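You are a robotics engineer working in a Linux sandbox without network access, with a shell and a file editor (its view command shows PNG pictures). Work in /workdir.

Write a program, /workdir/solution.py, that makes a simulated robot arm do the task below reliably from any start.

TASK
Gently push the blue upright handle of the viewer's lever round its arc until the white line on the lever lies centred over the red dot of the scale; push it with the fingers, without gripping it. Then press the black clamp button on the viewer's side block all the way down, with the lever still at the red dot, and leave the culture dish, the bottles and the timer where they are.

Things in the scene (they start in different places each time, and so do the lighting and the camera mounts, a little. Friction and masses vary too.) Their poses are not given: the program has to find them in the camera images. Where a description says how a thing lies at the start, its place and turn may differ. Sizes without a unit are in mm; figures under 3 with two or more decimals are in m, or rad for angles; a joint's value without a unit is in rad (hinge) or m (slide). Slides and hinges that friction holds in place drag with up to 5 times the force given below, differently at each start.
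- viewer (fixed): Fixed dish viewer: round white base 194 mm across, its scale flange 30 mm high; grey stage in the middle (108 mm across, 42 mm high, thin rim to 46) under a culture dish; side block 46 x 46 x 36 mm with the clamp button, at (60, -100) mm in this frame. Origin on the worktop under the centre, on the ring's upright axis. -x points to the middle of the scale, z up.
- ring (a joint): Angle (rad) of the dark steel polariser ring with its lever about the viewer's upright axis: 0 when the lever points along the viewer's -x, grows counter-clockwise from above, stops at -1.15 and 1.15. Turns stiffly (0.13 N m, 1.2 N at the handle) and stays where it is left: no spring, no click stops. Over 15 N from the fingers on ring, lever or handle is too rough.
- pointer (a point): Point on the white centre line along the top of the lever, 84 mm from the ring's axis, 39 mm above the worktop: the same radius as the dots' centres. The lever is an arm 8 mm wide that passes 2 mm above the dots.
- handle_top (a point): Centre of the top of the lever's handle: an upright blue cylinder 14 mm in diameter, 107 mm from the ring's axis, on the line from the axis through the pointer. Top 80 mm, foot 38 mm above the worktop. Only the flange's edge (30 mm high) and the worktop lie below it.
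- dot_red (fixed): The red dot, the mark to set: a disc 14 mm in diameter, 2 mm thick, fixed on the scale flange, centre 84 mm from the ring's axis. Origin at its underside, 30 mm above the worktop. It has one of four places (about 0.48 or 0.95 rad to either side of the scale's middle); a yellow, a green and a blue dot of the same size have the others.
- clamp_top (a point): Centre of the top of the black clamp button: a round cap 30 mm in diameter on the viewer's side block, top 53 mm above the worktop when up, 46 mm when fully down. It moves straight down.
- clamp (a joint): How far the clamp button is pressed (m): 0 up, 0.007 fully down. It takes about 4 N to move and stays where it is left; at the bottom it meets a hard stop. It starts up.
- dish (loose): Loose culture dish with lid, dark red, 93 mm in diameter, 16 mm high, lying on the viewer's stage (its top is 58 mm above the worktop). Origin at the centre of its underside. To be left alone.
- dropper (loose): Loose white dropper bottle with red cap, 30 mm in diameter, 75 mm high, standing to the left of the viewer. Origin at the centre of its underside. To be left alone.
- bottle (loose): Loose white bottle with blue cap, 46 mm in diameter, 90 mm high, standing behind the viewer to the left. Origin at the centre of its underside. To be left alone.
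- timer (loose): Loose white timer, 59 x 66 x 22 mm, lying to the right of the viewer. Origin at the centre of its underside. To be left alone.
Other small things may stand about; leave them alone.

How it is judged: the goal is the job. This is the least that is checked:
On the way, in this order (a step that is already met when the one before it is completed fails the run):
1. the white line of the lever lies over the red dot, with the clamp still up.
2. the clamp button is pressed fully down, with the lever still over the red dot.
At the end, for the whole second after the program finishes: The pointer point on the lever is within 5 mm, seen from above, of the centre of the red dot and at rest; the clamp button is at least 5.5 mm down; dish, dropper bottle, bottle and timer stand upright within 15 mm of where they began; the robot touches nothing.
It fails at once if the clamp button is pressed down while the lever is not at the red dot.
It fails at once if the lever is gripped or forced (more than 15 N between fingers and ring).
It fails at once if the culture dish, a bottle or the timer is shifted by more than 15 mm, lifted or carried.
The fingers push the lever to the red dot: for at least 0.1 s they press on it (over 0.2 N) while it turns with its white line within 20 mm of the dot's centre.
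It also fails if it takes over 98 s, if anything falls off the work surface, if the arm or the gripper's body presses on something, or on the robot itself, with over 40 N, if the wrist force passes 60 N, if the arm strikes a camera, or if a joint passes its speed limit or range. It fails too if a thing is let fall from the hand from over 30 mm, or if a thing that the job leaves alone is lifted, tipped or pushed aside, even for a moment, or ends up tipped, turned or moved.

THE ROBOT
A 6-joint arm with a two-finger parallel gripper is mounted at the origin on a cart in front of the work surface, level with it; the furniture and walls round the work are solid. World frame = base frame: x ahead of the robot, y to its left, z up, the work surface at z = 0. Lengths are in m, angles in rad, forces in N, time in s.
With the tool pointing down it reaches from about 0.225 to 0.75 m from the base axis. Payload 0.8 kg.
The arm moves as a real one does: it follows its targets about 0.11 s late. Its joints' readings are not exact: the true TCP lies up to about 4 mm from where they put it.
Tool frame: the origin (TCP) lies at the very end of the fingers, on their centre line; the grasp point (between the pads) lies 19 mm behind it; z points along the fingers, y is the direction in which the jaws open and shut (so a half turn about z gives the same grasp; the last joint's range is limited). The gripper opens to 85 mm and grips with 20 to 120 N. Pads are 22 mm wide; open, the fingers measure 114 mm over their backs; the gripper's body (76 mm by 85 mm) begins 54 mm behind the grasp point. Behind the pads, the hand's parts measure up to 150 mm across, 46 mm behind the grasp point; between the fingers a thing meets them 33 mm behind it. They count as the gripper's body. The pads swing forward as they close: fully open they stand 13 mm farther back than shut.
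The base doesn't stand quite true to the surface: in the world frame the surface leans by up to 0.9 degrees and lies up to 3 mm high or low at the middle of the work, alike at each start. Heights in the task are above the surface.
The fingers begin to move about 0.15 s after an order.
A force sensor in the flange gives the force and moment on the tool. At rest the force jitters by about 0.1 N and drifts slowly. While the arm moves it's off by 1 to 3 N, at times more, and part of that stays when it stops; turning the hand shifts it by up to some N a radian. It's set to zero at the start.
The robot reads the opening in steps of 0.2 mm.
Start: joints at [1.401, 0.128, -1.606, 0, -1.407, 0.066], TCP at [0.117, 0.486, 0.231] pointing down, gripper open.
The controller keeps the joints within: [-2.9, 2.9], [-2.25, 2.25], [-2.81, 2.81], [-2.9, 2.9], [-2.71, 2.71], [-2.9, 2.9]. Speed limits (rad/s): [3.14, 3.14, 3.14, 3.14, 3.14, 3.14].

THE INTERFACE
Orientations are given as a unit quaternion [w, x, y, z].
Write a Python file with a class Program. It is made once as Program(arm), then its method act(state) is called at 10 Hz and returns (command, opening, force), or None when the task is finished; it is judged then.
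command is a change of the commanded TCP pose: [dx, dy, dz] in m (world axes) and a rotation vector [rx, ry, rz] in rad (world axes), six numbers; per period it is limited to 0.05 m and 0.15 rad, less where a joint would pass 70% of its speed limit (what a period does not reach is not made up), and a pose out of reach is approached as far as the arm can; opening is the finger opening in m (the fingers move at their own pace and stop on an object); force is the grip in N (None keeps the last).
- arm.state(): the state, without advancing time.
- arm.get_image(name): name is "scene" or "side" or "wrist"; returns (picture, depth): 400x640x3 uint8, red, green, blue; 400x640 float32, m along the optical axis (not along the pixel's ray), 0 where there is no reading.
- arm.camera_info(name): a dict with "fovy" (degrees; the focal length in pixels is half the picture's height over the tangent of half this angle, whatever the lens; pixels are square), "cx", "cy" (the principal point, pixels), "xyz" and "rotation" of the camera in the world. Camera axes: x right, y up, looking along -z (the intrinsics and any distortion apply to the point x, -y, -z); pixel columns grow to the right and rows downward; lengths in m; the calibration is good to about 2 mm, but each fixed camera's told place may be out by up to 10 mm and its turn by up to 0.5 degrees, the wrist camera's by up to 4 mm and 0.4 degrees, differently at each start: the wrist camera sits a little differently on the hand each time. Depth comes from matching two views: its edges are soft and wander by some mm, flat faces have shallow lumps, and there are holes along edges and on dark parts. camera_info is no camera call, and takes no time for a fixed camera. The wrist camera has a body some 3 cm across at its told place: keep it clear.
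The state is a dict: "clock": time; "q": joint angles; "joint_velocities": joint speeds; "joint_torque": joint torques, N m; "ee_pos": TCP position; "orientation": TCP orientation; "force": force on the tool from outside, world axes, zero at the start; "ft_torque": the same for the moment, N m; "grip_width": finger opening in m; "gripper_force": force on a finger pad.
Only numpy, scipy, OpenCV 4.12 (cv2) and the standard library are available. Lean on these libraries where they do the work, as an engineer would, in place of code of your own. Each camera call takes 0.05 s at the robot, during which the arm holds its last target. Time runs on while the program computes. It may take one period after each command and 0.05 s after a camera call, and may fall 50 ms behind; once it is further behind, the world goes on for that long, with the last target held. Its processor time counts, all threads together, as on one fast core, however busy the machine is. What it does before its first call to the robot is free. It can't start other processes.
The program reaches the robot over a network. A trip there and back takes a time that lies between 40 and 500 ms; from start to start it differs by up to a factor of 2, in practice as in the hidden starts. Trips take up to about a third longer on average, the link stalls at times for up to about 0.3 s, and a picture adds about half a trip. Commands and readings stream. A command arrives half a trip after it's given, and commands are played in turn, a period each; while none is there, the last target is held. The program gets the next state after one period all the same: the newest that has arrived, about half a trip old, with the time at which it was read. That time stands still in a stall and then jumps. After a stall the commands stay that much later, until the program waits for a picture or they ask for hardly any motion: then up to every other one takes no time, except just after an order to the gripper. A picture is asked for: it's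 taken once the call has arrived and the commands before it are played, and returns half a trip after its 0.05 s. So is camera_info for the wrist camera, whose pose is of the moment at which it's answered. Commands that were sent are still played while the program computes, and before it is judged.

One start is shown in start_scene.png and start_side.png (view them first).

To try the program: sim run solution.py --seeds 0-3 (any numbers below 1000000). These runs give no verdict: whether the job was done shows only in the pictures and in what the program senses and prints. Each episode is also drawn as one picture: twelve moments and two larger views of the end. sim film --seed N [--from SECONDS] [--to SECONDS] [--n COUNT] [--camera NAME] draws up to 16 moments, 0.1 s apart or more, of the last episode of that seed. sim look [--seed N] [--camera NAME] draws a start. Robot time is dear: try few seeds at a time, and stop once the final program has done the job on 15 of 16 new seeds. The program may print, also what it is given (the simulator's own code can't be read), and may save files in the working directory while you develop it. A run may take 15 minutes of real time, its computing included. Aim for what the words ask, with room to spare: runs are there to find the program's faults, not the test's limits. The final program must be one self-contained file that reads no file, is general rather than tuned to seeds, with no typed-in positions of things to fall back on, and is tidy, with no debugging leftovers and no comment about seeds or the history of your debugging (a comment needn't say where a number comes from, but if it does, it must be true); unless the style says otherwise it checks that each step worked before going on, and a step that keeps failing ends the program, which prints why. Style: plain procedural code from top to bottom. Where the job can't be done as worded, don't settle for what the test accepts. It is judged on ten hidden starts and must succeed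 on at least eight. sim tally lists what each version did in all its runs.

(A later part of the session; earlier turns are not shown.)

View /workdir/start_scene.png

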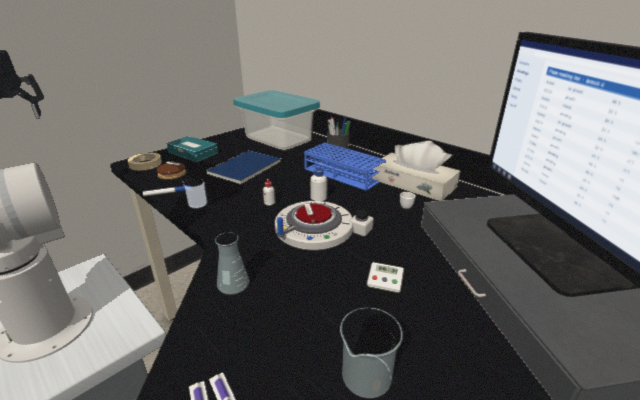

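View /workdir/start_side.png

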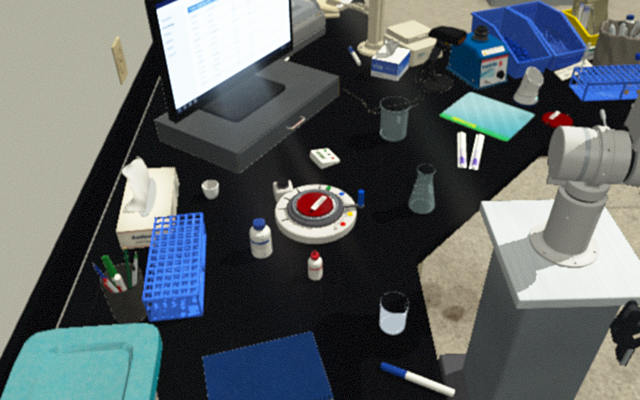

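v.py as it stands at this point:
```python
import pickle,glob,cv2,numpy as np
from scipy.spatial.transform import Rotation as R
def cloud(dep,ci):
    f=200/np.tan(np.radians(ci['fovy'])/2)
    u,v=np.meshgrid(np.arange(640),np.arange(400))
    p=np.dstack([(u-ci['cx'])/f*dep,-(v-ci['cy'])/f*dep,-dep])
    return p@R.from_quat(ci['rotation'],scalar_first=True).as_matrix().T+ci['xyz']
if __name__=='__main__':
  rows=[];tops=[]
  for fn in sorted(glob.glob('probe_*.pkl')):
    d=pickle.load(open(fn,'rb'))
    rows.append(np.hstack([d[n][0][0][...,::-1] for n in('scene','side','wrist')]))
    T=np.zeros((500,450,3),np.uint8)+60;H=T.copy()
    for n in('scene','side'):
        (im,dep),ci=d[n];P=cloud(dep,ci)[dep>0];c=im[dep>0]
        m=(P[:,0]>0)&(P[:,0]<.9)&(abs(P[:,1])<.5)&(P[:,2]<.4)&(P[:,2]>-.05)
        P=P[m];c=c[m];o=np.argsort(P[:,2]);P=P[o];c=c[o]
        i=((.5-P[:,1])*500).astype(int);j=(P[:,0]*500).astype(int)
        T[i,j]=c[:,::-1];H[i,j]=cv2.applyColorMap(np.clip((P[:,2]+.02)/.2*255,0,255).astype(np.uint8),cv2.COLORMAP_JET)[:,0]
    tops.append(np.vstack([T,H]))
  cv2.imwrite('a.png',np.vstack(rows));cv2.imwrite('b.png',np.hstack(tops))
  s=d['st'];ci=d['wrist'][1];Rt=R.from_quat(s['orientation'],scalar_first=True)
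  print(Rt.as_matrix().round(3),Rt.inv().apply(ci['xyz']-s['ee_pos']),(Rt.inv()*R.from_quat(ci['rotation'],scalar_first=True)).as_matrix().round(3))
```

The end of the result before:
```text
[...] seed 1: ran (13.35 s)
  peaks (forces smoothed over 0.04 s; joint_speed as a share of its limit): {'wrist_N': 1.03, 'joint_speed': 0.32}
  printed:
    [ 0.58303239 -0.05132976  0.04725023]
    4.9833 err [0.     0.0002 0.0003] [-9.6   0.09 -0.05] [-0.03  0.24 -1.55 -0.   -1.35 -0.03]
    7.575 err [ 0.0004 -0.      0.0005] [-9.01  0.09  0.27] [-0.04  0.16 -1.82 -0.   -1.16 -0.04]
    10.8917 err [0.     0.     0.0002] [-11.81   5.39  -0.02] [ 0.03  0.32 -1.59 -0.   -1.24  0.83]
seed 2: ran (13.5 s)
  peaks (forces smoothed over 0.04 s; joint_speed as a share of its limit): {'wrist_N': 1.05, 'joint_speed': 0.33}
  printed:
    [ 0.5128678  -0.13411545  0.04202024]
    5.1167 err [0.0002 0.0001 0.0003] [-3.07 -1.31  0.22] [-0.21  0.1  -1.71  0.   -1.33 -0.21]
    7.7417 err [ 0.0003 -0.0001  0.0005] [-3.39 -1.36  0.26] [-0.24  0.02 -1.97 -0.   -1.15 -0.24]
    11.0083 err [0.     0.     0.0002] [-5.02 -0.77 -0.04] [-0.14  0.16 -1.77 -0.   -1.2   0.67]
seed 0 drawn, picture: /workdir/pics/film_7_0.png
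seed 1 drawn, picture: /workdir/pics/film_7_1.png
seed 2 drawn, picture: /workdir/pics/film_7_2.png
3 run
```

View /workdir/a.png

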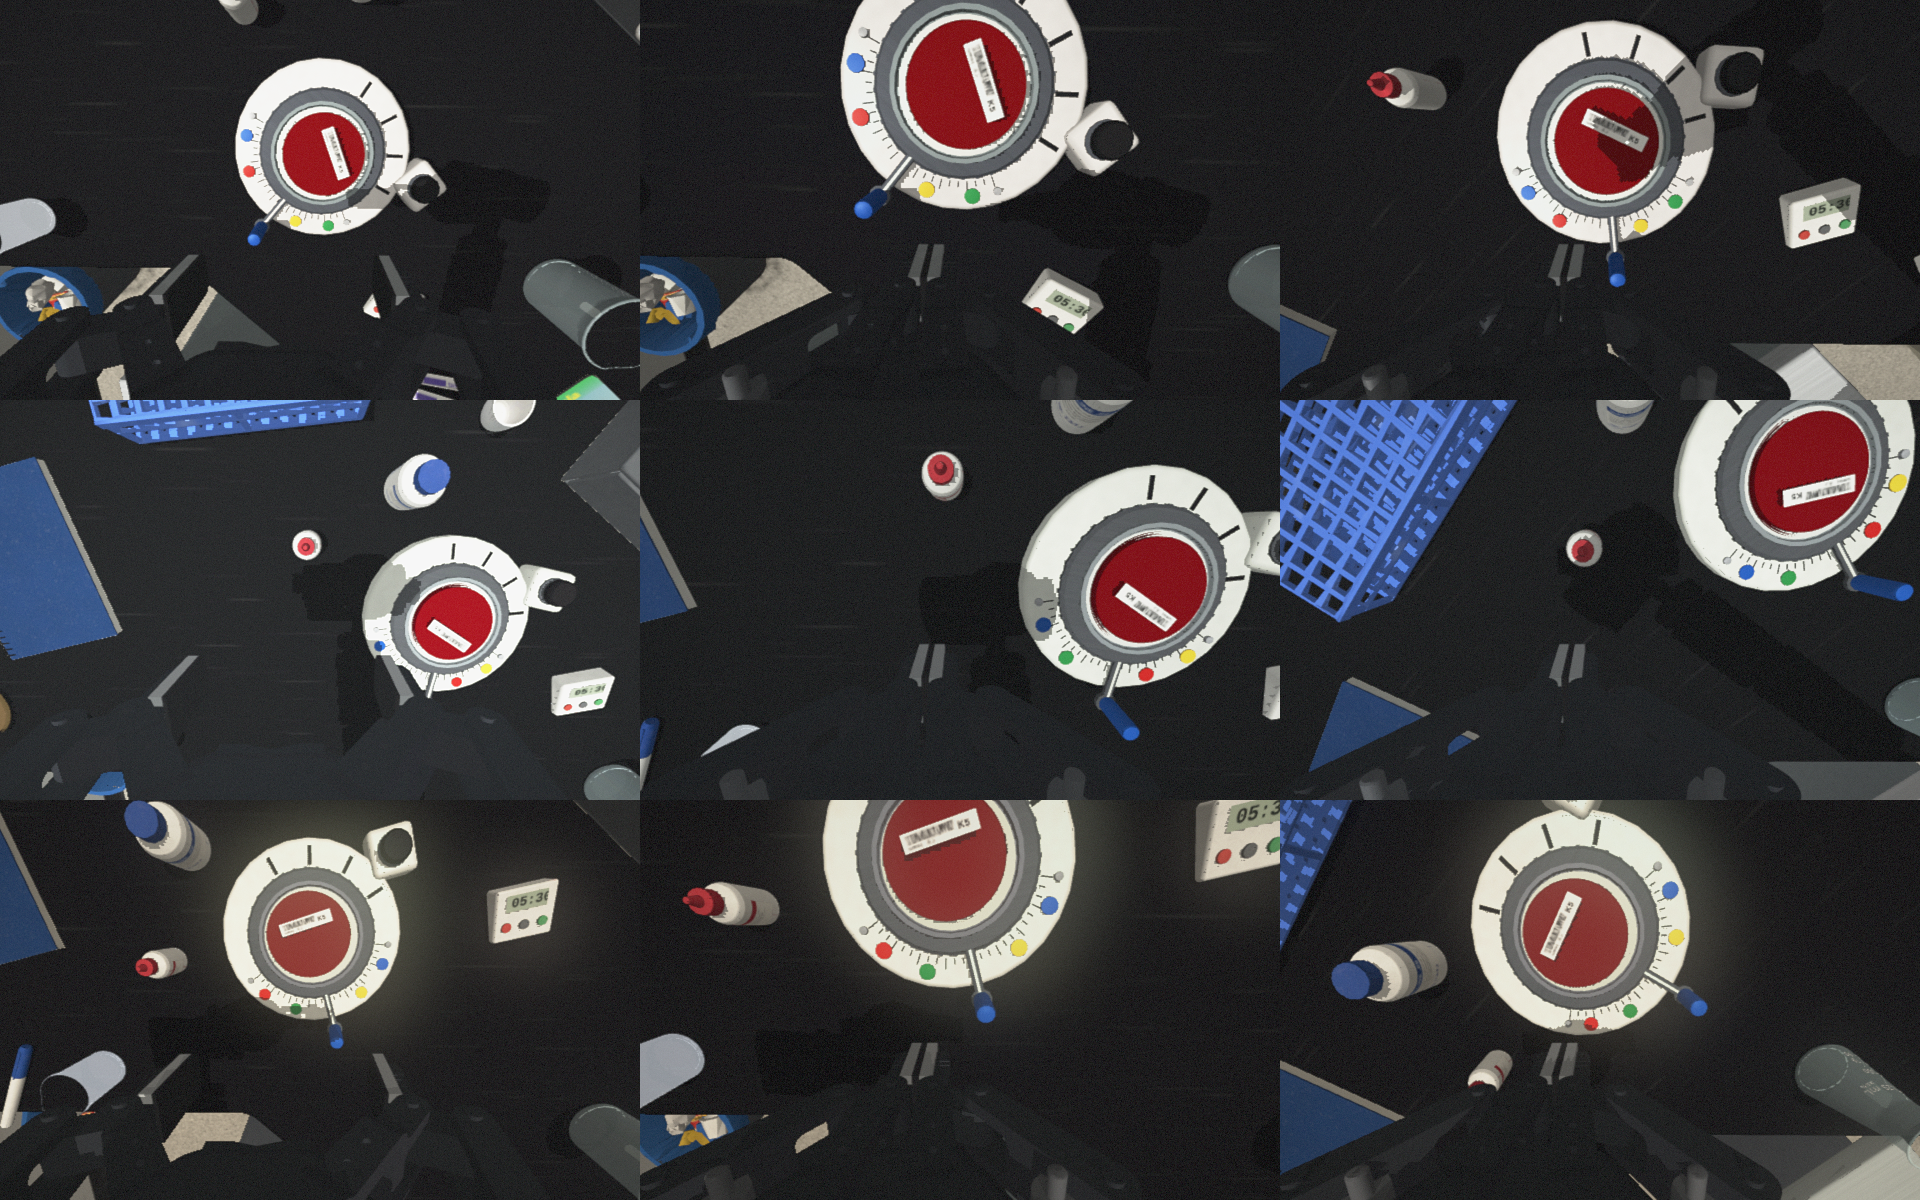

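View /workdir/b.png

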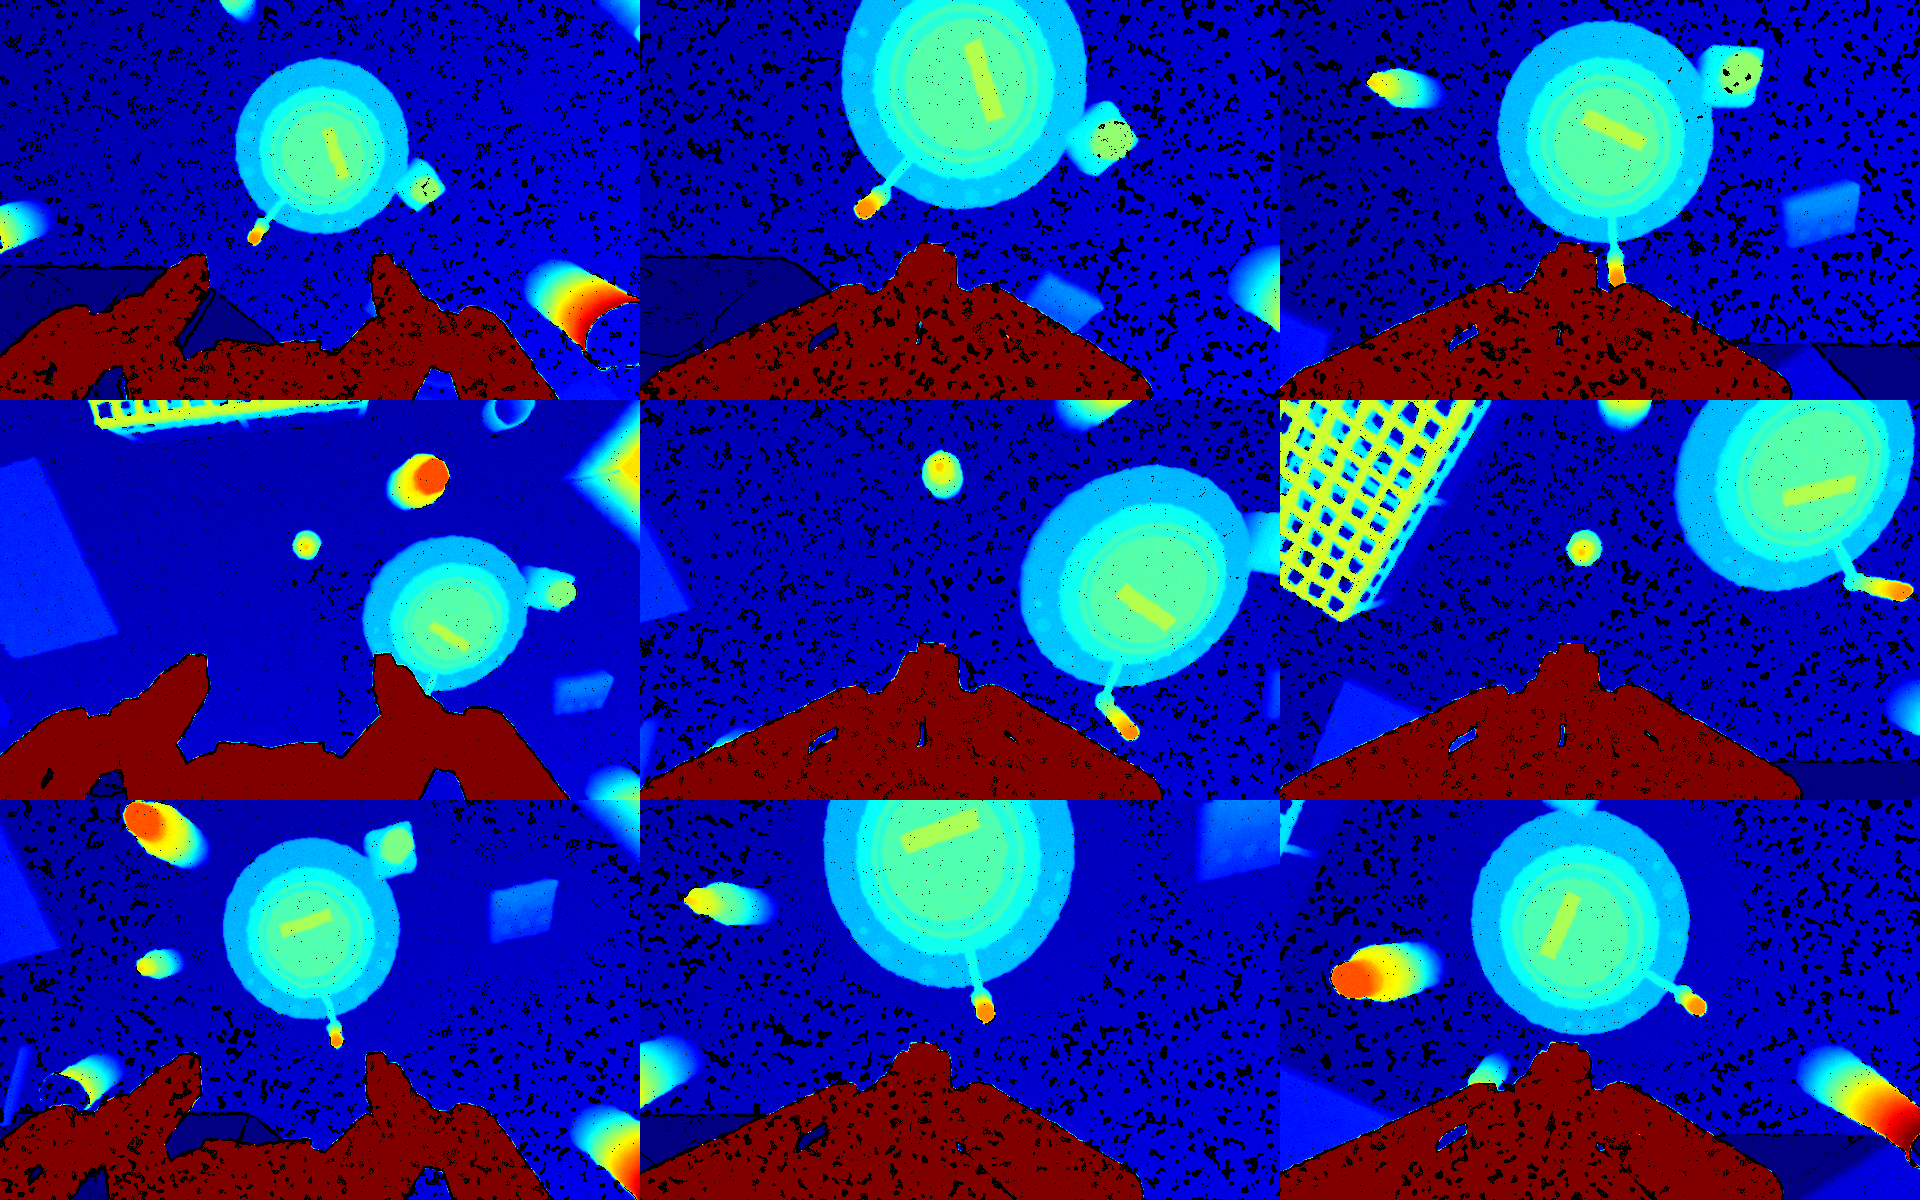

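```bash
cd /workdir; cat > v3.py <<'E'
import pickle,glob,cv2,numpy as np
from v import cloud,R
ims=[]
for fn in sorted(glob.glob('d/w_*.pkl')):
    c,out=pickle.load(open(fn,'rb'))
    (im,dep),ci,st=out[1]
    P=cloud(dep,ci)[dep>0]
    T=R.from_quat(st['orientation'],scalar_first=True).inv().apply(P-st['ee_pos'])*1000
    print(fn,st['grip_width'])
    for z in range(6,-70,-4):
        m=(abs(T[:,2]-z)<2)&(abs(T[:,0])<40)&(abs(T[:,1])<80)
        if m.sum()>5: print(z,m.sum(),np.percentile(T[m,1],[2,98]).round(1),np.percentile(T[m,0],[50,90]).round(1))
    (im,dep),ci,st=out[2]
    ims.append(im)
    (im,dep),ci,st=out[0];P=cloud(dep,ci)
    m=(P[...,2]>.09)&(P[...,2]<.17)&(dep>0); print('tall',np.percentile(P[m][:,2],[50,99]) if m.any() else None)
cv2.imwrite('a.png',np.hstack([cv2.resize(ims[0][140:340,230:430],None,fx=4,fy=4,interpolation=cv2.INTER_CUBIC),cv2.resize(ims[2][100:300,230:430],None,fx=4,fy=4,interpolation=cv2.INTER_CUBIC)])[...,::-1])
for fn in sorted(glob.glob('d/probe_*.pkl')):
    d=pickle.load(open(fn,'rb'));(im,dep),ci=d['side'];P=cloud(dep,ci)[dep>0]
    m=np.hypot(P[:,0]-.3,P[:,1]+.14)<.04;print('flask',np.percentile(P[m,2],99.5))
E
python3 v3.py
```

View /workdir/a.png

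View /workdir/pics/film_7_2.png

```text
d/w_1799218984925.pkl 0.0
6 12 [-42.2  16. ] [-4.3  2.2]
2 11 [-15.7  48.8] [-1.7  4.8]
-2 36 [-34.1  17.9] [4.3 6.6]
-6 78 [-26.1  41.1] [6.6 7.7]
-10 157 [-26.8  13. ] [6.5 7.7]
-14 203 [-14.4  39.3] [5.3 7.6]
-18 224 [-48.5  21.3] [4.  7.6]
-22 220 [-13.2  16.3] [5.4 7.6]
-26 241 [-31.9  36.5] [6.2 7.5]
-30 224 [-48.   29.2] [7.  7.6]
-34 222 [-48.4  42.3] [7.  7.6]
-38 411 [-39.2  38.8] [3.7 7.8]
-42 362 [-41.6  48.7] [7.1 9.6]
-46 835 [-35.8  31.9] [7.7 9.4]
-50 1164 [-36.2  33.7] [7.9 9.1]
-54 2054 [-35.7  35.4] [5.6 8.7]
-58 1985 [-38.5  37.6] [5.5 8.7]
-62 1458 [-41.8  41. ] [7.2 9. ]
-66 1655 [-44.2  43.7] [ 8. 13.]
tall [0.09741827 0.15308311]
d/w_1799218985334.pkl 0.0
6 9 [-19.   42.1] [-2.6  3.1]
2 17 [-76.6   8. ] [-1.   4.6]
-2 28 [-32.7  33.9] [1.2 5.8]
-6 48 [-17.3  37.9] [6.3 7.7]
-10 143 [-20.9  13.1] [7.4 8.2]
-14 189 [-16.   14.6] [5.  8.1]
-18 213 [-47.2  24.8] [4.3 8. ]
-22 240 [-48.6  14.1] [5.8 8.1]
-26 256 [-43.1  32.4] [5.8 8.1]
-30 238 [-35.4  40.7] [6.9 8.2]
-34 197 [-42.   57.5] [7.6 8.3]
-38 412 [-42.8  29.8] [5.6 8.1]
-42 344 [-45.6  38.9] [5.8 9.5]
-46 695 [-35.9  35.4] [ 8.4 10.3]
-50 1160 [-38.   35.5] [8.3 9.6]
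-54 1714 [-36.6  36.8] [8.5 9.6]
-58 2708 [-35.8  37.3] [2.4 9.2]
-62 1603 [-39.8  42.5] [7.8 9.5]
-66 1759 [-42.4  45.6] [ 8.6 13.1]
tall [0.14425499 0.16927664]
d/w_1799218985744.pkl 0.0
6 16 [-58.    9.8] [-3.   2.5]
2 18 [-69.1   8.9] [2.4 4.6]
-2 23 [-19.1  10. ] [2.9 6.5]
-6 57 [-20.1  10.3] [7.6 8.2]
-10 144 [-37.7  10.6] [7.5 8.5]
-14 179 [-17.3  10.4] [7.4 8.6]
-18 236 [-38.5  32.6] [5.  8.6]
-22 246 [-25.   11.8] [5.8 8.5]
-26 226 [-35.4  16. ] [6.5 8.5]
-30 213 [-51.5  34.7] [8.  8.6]
-34 203 [-48.8  34.8] [8.  8.7]
-38 345 [-57.3  30.3] [6.5 8.6]
-42 355 [-48.   48.7] [ 5.3 10. ]
-46 761 [-43.7  28.9] [ 8.8 10.7]
-50 1221 [-40.4  31. ] [ 8.8 10.1]
-54 1816 [-39.4  31.5] [8.6 9.9]
-58 2211 [-41.   33.9] [4.5 9.8]
-62 1469 [-44.3  38.9] [ 8.8 10.2]
-66 1673 [-48.1  41.8] [ 9.2 14.1]
tall [0.09613372 0.16619471]
flask 0.0860436082180279
flask -0.0029503583560186834
flask 0.10979419135873118
flask 0.09852024976086453
```

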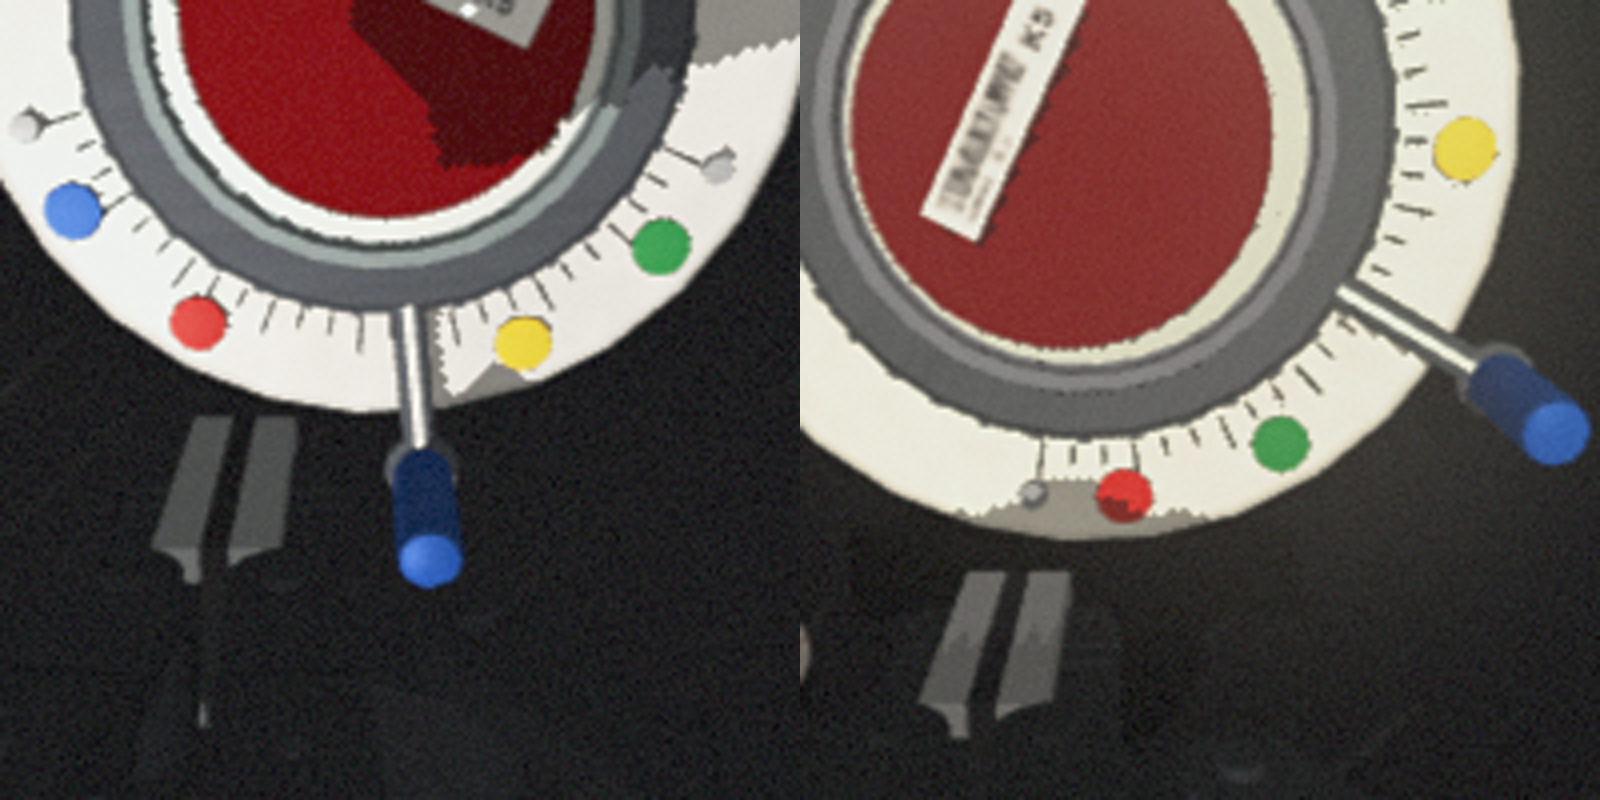

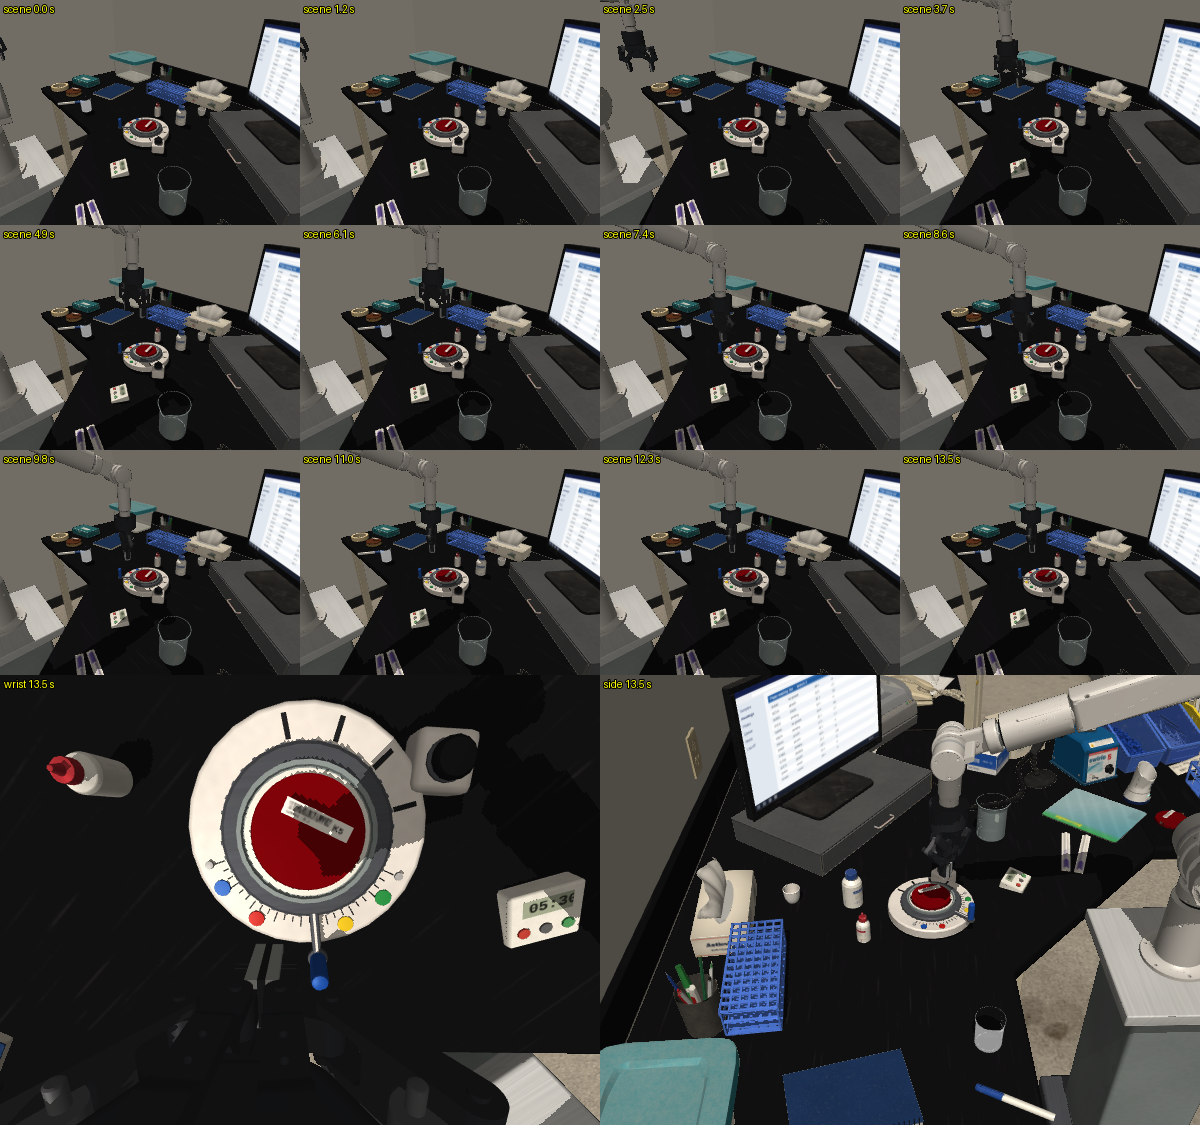

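```bash
cd /workdir; cat > solution.py <<'E'
"""Push the viewer's lever to the red dot, then press the clamp button.

The fixed cameras find the viewer roughly and the wrist camera measures it. The
back of one shut finger pushes the handle in shrinking steps, with a look after
each. The fingertips then press the button until they feel its hard stop.

Lengths are in m, angles in rad, forces in N. Functions that move the arm are
generators that yield one command per control period.
"""
from types import SimpleNamespace

import cv2
import numpy as np
from scipy.ndimage import gaussian_filter1d
from scipy.optimize import least_squares
from scipy.spatial.transform import Rotation

# The viewer: radii from its axis, heights above the worktop.
FLANGE_RADIUS, FLANGE_TOP = 0.097, 0.030
DISH_RADIUS = 0.0465
DOT_ORBIT, DOT_RADIUS, DOT_TOP = 0.084, 0.007, 0.032
LINE_TOP = 0.039
HANDLE_ORBIT, HANDLE_RADIUS = 0.107, 0.007
BUTTON_ORBIT, BUTTON_RADIUS, BUTTON_TOP = np.hypot(0.060, 0.100), 0.015, 0.053
BUTTON_TRAVEL = 0.007

# The hand and its motion: heights are those of the fingertips above the worktop.
PERIOD = 0.1
REACH = 0.75
FINGER_THICKNESS = 0.007
GRIP_FORCE = 40.0
SURVEY_HEIGHT, TRAVEL_HEIGHT, PUSH_HEIGHT = 0.22, 0.11, 0.064
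FAST, SLOW, PUSH_SPEED, TURN_SPEED = 0.25, 0.05, 0.025, 0.8
HANDLE_GAP = 0.012
FREE_FORCE_LIMIT, PUSH_FORCE_LIMIT = 15.0, 11.0
STOP_FORCE = 27.0

LINE_AIM, LINE_TOLERANCE = 0.0005, 0.002
TRIES = 3


class StepFailed(Exception):
    """A step did not work; the message says why."""


def unit(angle):
    return np.stack([np.cos(angle), np.sin(angle)], axis=-1)


def bearing(vector):
    return np.arctan2(vector[..., 1], vector[..., 0])


def wrap(angle):
    return (angle + np.pi) % (2 * np.pi) - np.pi


# ---------------------------------------------------------------- seeing

def take_view(arm, name):
    """A picture, its camera model, and the world points of pixels with depth."""
    picture, depth = arm.get_image(name)
    info = arm.camera_info(name)
    focal = picture.shape[0] / 2 / np.tan(np.radians(info["fovy"]) / 2)
    intrinsics = np.array([[focal, 0, info["cx"]], [0, focal, info["cy"]], [0, 0, 1]])
    axes = Rotation.from_quat(info["rotation"], scalar_first=True).as_matrix() * [1, -1, -1]
    projection = intrinsics @ axes.T
    rows, cols = np.nonzero(depth)
    rays = np.column_stack([cols, rows, np.ones(len(rows))]) @ np.linalg.inv(projection).T
    return SimpleNamespace(picture=picture, projection=projection, origin=info["xyz"],
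                           points=info["xyz"] + rays * depth[rows, cols, None],
                           colours=picture[rows, cols].astype(np.float32))


def sample_polar(view, centre, z, angles, radii):
    """Colours on a polar grid (angle, radius) in a level plane; NaN outside the picture."""
    xy = centre + unit(angles)[:, None] * radii[:, None]
    pixels = (np.dstack([xy, np.full(xy.shape[:2], z)]) - view.origin) @ view.projection.T
    pixels = (pixels[..., :2] / pixels[..., 2:]).astype(np.float32)
    return cv2.remap(view.picture.astype(np.float32), pixels, None, cv2.INTER_LINEAR,
                     borderValue=(np.nan,) * 3)


def is_red(colours):
    red, rest = colours[..., 0], np.maximum(colours[..., 1], colours[..., 2])
    return red - rest > 0.3 * red + 8


def is_pale(colours):
    darkest = colours.min(axis=-1)
    return (darkest > 70) & (darkest > 0.6 * colours.max(axis=-1))


def find_viewer_roughly(views):
    """The place where, seen from above, a red disc lies within a white ring."""
    cell = 0.005
    points = np.vstack([view.points for view in views])
    colours = np.vstack([view.colours for view in views])
    edges = np.arange(-REACH - FLANGE_RADIUS, REACH + FLANGE_RADIUS, cell)
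    offsets = np.arange(-20, 21) * cell
    radius = np.hypot(*np.meshgrid(offsets, offsets))

    def coverage(chosen, shape):
        seen = np.histogram2d(*points[chosen, :2].T, bins=(edges, edges))[0] > 0
        return cv2.filter2D(seen.astype(np.float32), -1, shape / shape.sum())

    z = points[:, 2]
    dish = coverage(is_red(colours) & (z > 0.025) & (z < 0.08), radius < DISH_RADIUS)
    flange = coverage(is_pale(colours) & (z > 0.01) & (z < 0.05),
                      (radius > 0.07) & (radius < FLANGE_RADIUS))
    score = dish * flange
    if score.max() < 0.1:
        raise StepFailed("the fixed cameras do not show the viewer")
    return edges[list(np.unravel_index(score.argmax(), score.shape))] + cell / 2


def find_flange(view, centre):
    """The viewer's axis, from the flange's edge, and the worktop's height under it."""
    angles = np.linspace(-np.pi, np.pi, 180, endpoint=False)
    pale = view.points[is_pale(view.colours)]
    for search in (0.025, 0.006):
        on_flange = abs(np.linalg.norm(pale[:, :2] - centre, axis=1) - DOT_ORBIT) < 0.009
        on_flange &= abs(pale[:, 2] - FLANGE_TOP) < 0.018
        if on_flange.sum() < 300:
            raise StepFailed("the viewer's flange is not in the wrist picture")
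        top = np.median(pale[on_flange, 2])
        radii = FLANGE_RADIUS + np.arange(-search, search, 0.0004)
        shade = np.log(sample_polar(view, centre, top, angles, radii).mean(axis=2) + 20)
        fall = np.nan_to_num(-gaussian_filter1d(shade, 2, axis=1, order=1))
        edge = (centre + unit(angles) * radii[fall.argmax(axis=1), None])[fall.max(axis=1) > 0.05]
        if len(edge) < 40:
            raise StepFailed("too little of the flange's edge is seen")
        fit = least_squares(lambda c: np.linalg.norm(edge - c[:2], axis=1) - c[2],
                            [*centre, FLANGE_RADIUS], loss="cauchy", f_scale=0.001)
        centre = fit.x[:2]
    if (abs(fit.fun) < 0.0015).sum() < 40 or abs(fit.x[2] - FLANGE_RADIUS) > 0.004:
        raise StepFailed("the edge seen does not fit the viewer's flange")
    return centre, top - FLANGE_TOP


def find_line(view, centre, worktop):
    """The lever's bearing: that of the radial white line between two dark flanks."""
    angles, step = np.linspace(-np.pi, np.pi, 2400, endpoint=False, retstep=True)
    radii = np.linspace(DOT_ORBIT - 0.008, DOT_ORBIT + 0.008, 17)
    shade = sample_polar(view, centre, worktop + LINE_TOP, angles, radii).mean(axis=2)
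    flank = round(0.0027 / DOT_ORBIT / step)
    left, right = np.roll(shade, flank, axis=0), np.roll(shade, -flank, axis=0)
    contrast = np.median(np.nan_to_num((shade - np.maximum(left, right)) / (shade + 20)), axis=1)
    contrast = gaussian_filter1d(contrast, 2, mode="wrap")
    if contrast.max() < 0.08:
        raise StepFailed("the lever's white line is not seen")
    return angles[contrast.argmax()]


def find_red_dot(view, centre, worktop):
    """The red dot's bearing, from its outline, which shows on both sides of the lever."""
    angles = np.linspace(-np.pi, np.pi, 1500, endpoint=False)
    radii = np.linspace(DOT_ORBIT - 0.010, DOT_ORBIT + 0.010, 51)
    rows, cols = np.nonzero(is_red(sample_polar(view, centre, worktop + DOT_TOP, angles, radii)))
    if len(rows) < 60:
        raise StepFailed("the red dot is not seen")
    red = unit(angles[rows]) * radii[cols, None]
    red = red[np.linalg.norm(red - np.median(red, axis=0), axis=1) < 2.2 * DOT_RADIUS]
    middle, radius_mm = cv2.minEnclosingCircle((1000 * red).astype(np.float32))
    if abs(radius_mm / 1000 - DOT_RADIUS) > 0.002:
        raise StepFailed("the red patch on the scale is not the size of the dot")
    return bearing(np.array(middle))


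def find_button(view, viewer):
    """The centre of the black cap's top, whether it is up or down."""
    offset = view.points[:, :2] - viewer.centre
    height = view.points[:, 2] - viewer.worktop
    cap = view.points[(abs(np.linalg.norm(offset, axis=1) - BUTTON_ORBIT) < BUTTON_RADIUS + 0.008)
                      & (abs(height - BUTTON_TOP + BUTTON_TRAVEL / 2) < 0.009)
                      & (abs(wrap(bearing(offset) - viewer.lever)) > 0.5)
                      & (view.colours.max(axis=1) < 110)]
    if len(cap) < 100:
        raise StepFailed("the clamp button is not seen")
    middle = np.median(cap, axis=0)
    for _ in range(3):
        top = cap[(np.linalg.norm(cap[:, :2] - middle[:2], axis=1) < BUTTON_RADIUS + 0.003)
                  & (abs(cap[:, 2] - middle[2]) < 0.002)]
        if len(top) < 60:
            raise StepFailed("the clamp button's top is not seen")
        middle = np.r_[top[:, :2].mean(axis=0), np.median(top[:, 2])]
    if abs(np.linalg.norm(middle[:2] - viewer.centre) - BUTTON_ORBIT) > 0.007:
        raise StepFailed("the dark patch is not where the clamp button belongs")
    return middle


def read_scale(view, centre):
    """The viewer's place, the lever's bearing, and the turn left to the red dot."""
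    centre, worktop = find_flange(view, centre)
    lever = find_line(view, centre, worktop)
    to_go = wrap(find_red_dot(view, centre, worktop) - lever)
    return SimpleNamespace(centre=centre, worktop=worktop, lever=lever, to_go=to_go)


# ---------------------------------------------------------------- moving
# A pose is (x, y, z, heading): the tool points down, and the heading is that of
# its x axis, on which side the wrist camera sits.

def measured_pose(state):
    tool_x = Rotation.from_quat(state["orientation"], scalar_first=True).apply([1, 0, 0])
    return np.r_[state["ee_pos"], bearing(tool_x)]


def outside_force(hand):
    """The force on the tool, less the part of the sensor's offset that turns with the hand."""
    state = hand.arm.state()
    return state["force"] - Rotation.from_euler("z", measured_pose(state)[3]).apply(hand.offset)


def command(hand, pose):
    change, hand.pose = pose - hand.pose, pose
    return np.r_[change[:3], 0, 0, change[3]], 0.0, GRIP_FORCE


def settle(hand, periods=3):
    """Hold still. The wrist camera answers only once all commands have been played."""
    for _ in range(periods):
        yield command(hand, hand.pose)
    hand.arm.camera_info("wrist")


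def follow(hand, path, duration, force_limit):
    """Run smoothly along path(0..1), and give up if the force grows beyond the limit."""
    rest = outside_force(hand)
    for phase in np.linspace(0, np.pi, int(duration / PERIOD) + 4)[1:]:
        yield command(hand, path((1 - np.cos(phase)) / 2))
        force = np.linalg.norm(outside_force(hand) - rest)
        if force > force_limit:
            raise StepFailed(f"the hand met {force:.0f} N on its way")


def move(hand, goal, speed, force_limit=FREE_FORCE_LIMIT):
    """Go straight to a pose in free space and check that the arm got there."""
    start, change = hand.pose, goal - hand.pose
    duration = max(np.linalg.norm(change[:3]) / speed, abs(change[3]) / TURN_SPEED)
    yield from follow(hand, lambda s: start + s * change, duration, force_limit)
    yield from settle(hand, 4)
    reached = measured_pose(hand.arm.state())
    if np.linalg.norm(reached[:3] - goal[:3]) > 0.004 or abs(wrap(reached[3] - goal[3])) > 0.05:
        hand.pose = reached
        raise StepFailed(f"the arm did not reach {np.round(goal, 3)}")


def rise(hand, z):
    if hand.pose[2] < z:
        yield from move(hand, np.r_[hand.pose[:2], z, hand.pose[3]], SLOW, np.inf)


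def pose_behind(point, distance, z):
    """A pose on the robot's side of a point, from which the wrist camera sees it."""
    heading = bearing(point)
    return np.r_[point[:2] - distance * unit(heading), z, heading]


def pose_at_handle(viewer, lever, side, height):
    """The pose in which a finger's back would touch the handle at this bearing of the lever."""
    xy = (viewer.centre + HANDLE_ORBIT * unit(lever)
          - side * (HANDLE_RADIUS + FINGER_THICKNESS) * unit(lever + np.pi / 2))
    return np.r_[xy, viewer.worktop + height, wrap(lever + np.pi)]


# ---------------------------------------------------------------- the steps

def survey(hand):
    """Find the viewer and measure it from above; learn the force offset from the turn there."""
    centre = find_viewer_roughly([take_view(hand.arm, name) for name in ("side", "scene")])
    yield from move(hand, pose_behind(centre, 0.05, SURVEY_HEIGHT), FAST, np.inf)
    turn = (Rotation.from_euler("z", hand.pose[3]).as_matrix()
            - Rotation.from_euler("z", hand.first_heading).as_matrix())
    hand.offset = np.linalg.lstsq(turn, hand.arm.state()["force"], rcond=1e-3)[0]
    view = take_view(hand.arm, "wrist")
    viewer = read_scale(view, centre)
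    viewer.button = find_button(view, viewer)
    return viewer


def look_at_scale(hand, viewer):
    """Bring the viewer's record up to date from a new wrist picture."""
    vars(viewer).update(vars(read_scale(take_view(hand.arm, "wrist"), viewer.centre)))


def check_lever(hand, viewer):
    """Look straight down on the white line and check that it is centred on the dot."""
    yield from rise(hand, viewer.worktop + TRAVEL_HEIGHT)
    xy = viewer.centre + (DOT_ORBIT + 0.04) * unit(viewer.lever)
    xy += 0.015 * unit(viewer.lever - np.pi / 2)
    yield from move(hand, np.r_[xy, viewer.worktop + TRAVEL_HEIGHT, wrap(viewer.lever + np.pi)], FAST)
    look_at_scale(hand, viewer)
    miss = abs(viewer.to_go) * DOT_ORBIT
    if miss > LINE_TOLERANCE:
        raise StepFailed(f"the white line is {1000 * miss:.1f} mm from the red dot's centre")
    print(f"The white line is {1000 * miss:.1f} mm from the red dot's centre.")


def set_lever(hand, viewer):
    """Come down beside the handle and push it to the dot, never further than is left to go."""
    side = np.sign(viewer.to_go) or 1.0
    gap = side * HANDLE_GAP / HANDLE_ORBIT
    yield from rise(hand, viewer.worktop + TRAVEL_HEIGHT)
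    yield from move(hand, pose_at_handle(viewer, viewer.lever - gap, side, TRAVEL_HEIGHT), FAST)
    look_at_scale(hand, viewer)
    arc = SimpleNamespace(centre=viewer.centre, worktop=viewer.worktop)
    at = viewer.lever - gap
    yield from move(hand, pose_at_handle(arc, at, side, TRAVEL_HEIGHT - 0.015), SLOW)
    yield from move(hand, pose_at_handle(arc, at, side, PUSH_HEIGHT), PUSH_SPEED, PUSH_FORCE_LIMIT)
    try:
        for _ in range(12):
            left = side * viewer.to_go
            if left * DOT_ORBIT < LINE_AIM:
                break
            start, turn = at, side * max(0.85 * left, min(left, 0.03))
            at += turn
            yield from follow(hand, lambda s: pose_at_handle(arc, start + s * turn, side, PUSH_HEIGHT),
                              abs(turn) * HANDLE_ORBIT / PUSH_SPEED, PUSH_FORCE_LIMIT)
            yield from settle(hand)
            look_at_scale(hand, viewer)
    finally:
        away = -side * 0.008 * unit(hand.pose[3] - np.pi / 2)
        yield from move(hand, hand.pose + np.r_[away, 0, 0], PUSH_SPEED, np.inf)
    yield from check_lever(hand, viewer)


def look_at_button(hand, viewer):
    yield from rise(hand, viewer.worktop + TRAVEL_HEIGHT)
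    yield from move(hand, pose_behind(viewer.button, 0.045, viewer.worktop + TRAVEL_HEIGHT), FAST)
    return find_button(take_view(hand.arm, "wrist"), viewer)


def press_button(hand, viewer):
    """Press in small steps until the hard stop is felt, then see that the cap went down."""
    before = yield from look_at_button(hand, viewer)
    above = np.r_[before[:2], before[2] + 0.03, hand.pose[3]]
    yield from move(hand, above, FAST / 2)
    yield from move(hand, above - [0, 0, 0.024, 0], SLOW)
    rest, force = outside_force(hand)[2], 0.0
    while force < STOP_FORCE and hand.pose[2] > before[2] - 0.016:
        yield command(hand, hand.pose - [0, 0, 0.0005, 0])
        yield from settle(hand)
        force = outside_force(hand)[2] - rest
        print("press", round(1000 * (hand.pose[2] - before[2]), 2), round(1000 * (hand.arm.state()["ee_pos"][2] - before[2]), 2), round(force, 1))
    after = yield from look_at_button(hand, viewer)
    print("drop", before, after, before[2] - after[2])


def keep_trying(name, step, *args):
    for _ in range(TRIES):
        try:
            return (yield from step(*args))
        except StepFailed as why:
            print(f"{name}: {why}.")
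    raise StepFailed(f"{name} failed {TRIES} times")


def job(arm):
    pose = measured_pose(arm.state())
    hand = SimpleNamespace(arm=arm, pose=pose, first_heading=pose[3], offset=np.zeros(3))
    try:
        viewer = yield from keep_trying("Finding the viewer", survey, hand)
        yield from keep_trying("Setting the lever", set_lever, hand, viewer)
        yield from keep_trying("Pressing the button", press_button, hand, viewer)
        yield from keep_trying("Checking the lever", check_lever, hand, viewer)
        print("Done: the lever is at the red dot and the clamp is down.")
    except StepFailed as why:
        print(f"Giving up: {why}.")


class Program:
    def __init__(self, arm):
        self.commands = job(arm)

    def act(self, state):
        return next(self.commands, None)
E
cat > dbg_tail.py <<'E'

import pickle, time, os
_log={'views':[],'st':[]}
_tv=take_view
def take_view(arm,name):
    a=_Rec(arm); v=_tv(a,name); _log['views'].append((name,a.img,a.info,arm.state())); return v
class _Rec:
    def __init__(s,arm): s.arm=arm
    def get_image(s,n): s.img=s.arm.get_image(n); return s.img
    def camera_info(s,n): s.info=s.arm.camera_info(n); return s.info
_rs=read_scale
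def read_scale(view,c):
    r=_rs(view,c); st=_log['views'][-1][3]
    print('  t %.1f scale'%st['clock'],r.centre.round(4),'z %.4f lever %.3f togo mm %.2f'%(r.worktop,r.lever,r.to_go*84),'q6 %.2f'%st['q'][5]); return r
_fo=follow
def follow(hand,path,duration,lim):
    f0=outside_force(hand);pk=0
    for c in _fo(hand,path,duration,lim):
        yield c; pk=max(pk,np.linalg.norm(outside_force(hand)-f0))
    if lim==PUSH_FORCE_LIMIT or pk>3: print('   peak %.1f lim'%pk,lim)
_P=Program
class Program(_P):
    def act(s,st):
        _log['st'].append(st); r=_P.act(s,st)
        if r is None:
            n='d/run_%d.pkl'%(time.time()*1000); pickle.dump(_log,open(n,'wb')); print(n)
        return r
E
cat > off.py <<'E'
import pickle,glob,numpy as np,time
from solution import *
class A:
    def __init__(s,img,info): s.i=img;s.c=info
    def get_image(s,n): return s.i
    def camera_info(s,n): return s.c
if __name__=='__main__':
  for fn in sorted(glob.glob('d/probe_*.pkl')):
    d=pickle.load(open(fn,'rb'));V=[take_view(A(*d[n]),n) for n in('side','scene')]
    t=time.time();print(find_viewer_roughly(V),time.time()-t,find_viewer_roughly(V[:1]))
  for fn,c0 in zip(sorted(glob.glob('d/w_*.pkl')),[(.51,-.14),(.6,-.17),(.59,-.06)]):
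    c,out=pickle.load(open(fn,'rb'))
    for img,ci,st in out:
        v=take_view(A(img,ci),'')
        try:
            t=time.time();r=read_scale(v,np.array(c0));print(r,time.time()-t);print('   ',find_button(v,r))
        except StepFailed as e: print(e)
E
python3 off.py
```

```text
[ 0.6005 -0.1745] 0.0644845962524414 [ 0.6005 -0.1695]
[ 0.5055 -0.1445] 0.05091094970703125 [ 0.5155 -0.1445]
[ 0.6105 -0.0845] 0.05034971237182617 [ 0.6105 -0.0845]
[ 0.5905 -0.0645] 0.051055908203125 [ 0.5905 -0.0645]
namespace(centre=array([ 0.49951101, -0.15294744]), worktop=np.float64(-0.0017350142964207282), lever=np.float64(2.4373523004100806), to_go=np.float64(-0.6351236351490956)) 0.036263227462768555
    [ 0.46365764 -0.26278566  0.05234222]
namespace(centre=array([ 0.4985431 , -0.15337552]), worktop=np.float64(-0.001636814210258672), lever=np.float64(2.432116312654098), to_go=np.float64(-0.6343379621011764)) 0.0382084846496582
    [ 0.46310637 -0.26224259  0.05206382]
namespace(centre=array([ 0.49910448, -0.15035796]), worktop=np.float64(-0.001768872467672794), lever=np.float64(2.434734306532089), to_go=np.float64(-0.6341759823106496)) 0.03658914566040039
    [ 0.46397908 -0.259745    0.05222695]
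namespace(centre=array([ 0.5987354 , -0.16762884]), worktop=np.float64(-0.002270137681937956), lever=np.float64(3.0290189168361588), to_go=np.float64(0.4004675378374838)) 0.038519859313964844
    [ 0.63560345 -0.27897142  0.05029657]
namespace(centre=array([ 0.59803881, -0.16907186]), worktop=np.float64(-0.0022746749668775545), lever=np.float64(3.021164935202184), to_go=np.float64(0.4075169320934915)) 0.03572416305541992
the clamp button's top is not seen
namespace(centre=array([ 0.60157621, -0.1669508 ]), worktop=np.float64(-0.002259941112405822), lever=np.float64(3.015928947446201), to_go=np.float64(0.39283936648790885)) 0.035849571228027344
the clamp button is not seen
namespace(centre=array([ 0.5881752 , -0.05860226]), worktop=np.float64(-0.0030463293604414965), lever=np.float64(-2.892883235180601), to_go=np.float64(-0.9438499309594395)) 0.0339200496673584
    [ 0.67139786 -0.13924957  0.04960826]
namespace(centre=array([ 0.58763593, -0.05924333]), worktop=np.float64(-0.00260158121452414), lever=np.float64(-2.8902652413026098), to_go=np.float64(-0.9518100265948579)) 0.03504467010498047
the clamp button is not seen
namespace(centre=array([ 0.59074409, -0.05814102]), worktop=np.float64(-0.002828249947709971), lever=np.float64(-2.892883235180601), to_go=np.float64(-0.9468253801785131)) 0.03866457939147949
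the clamp button is not seen
```

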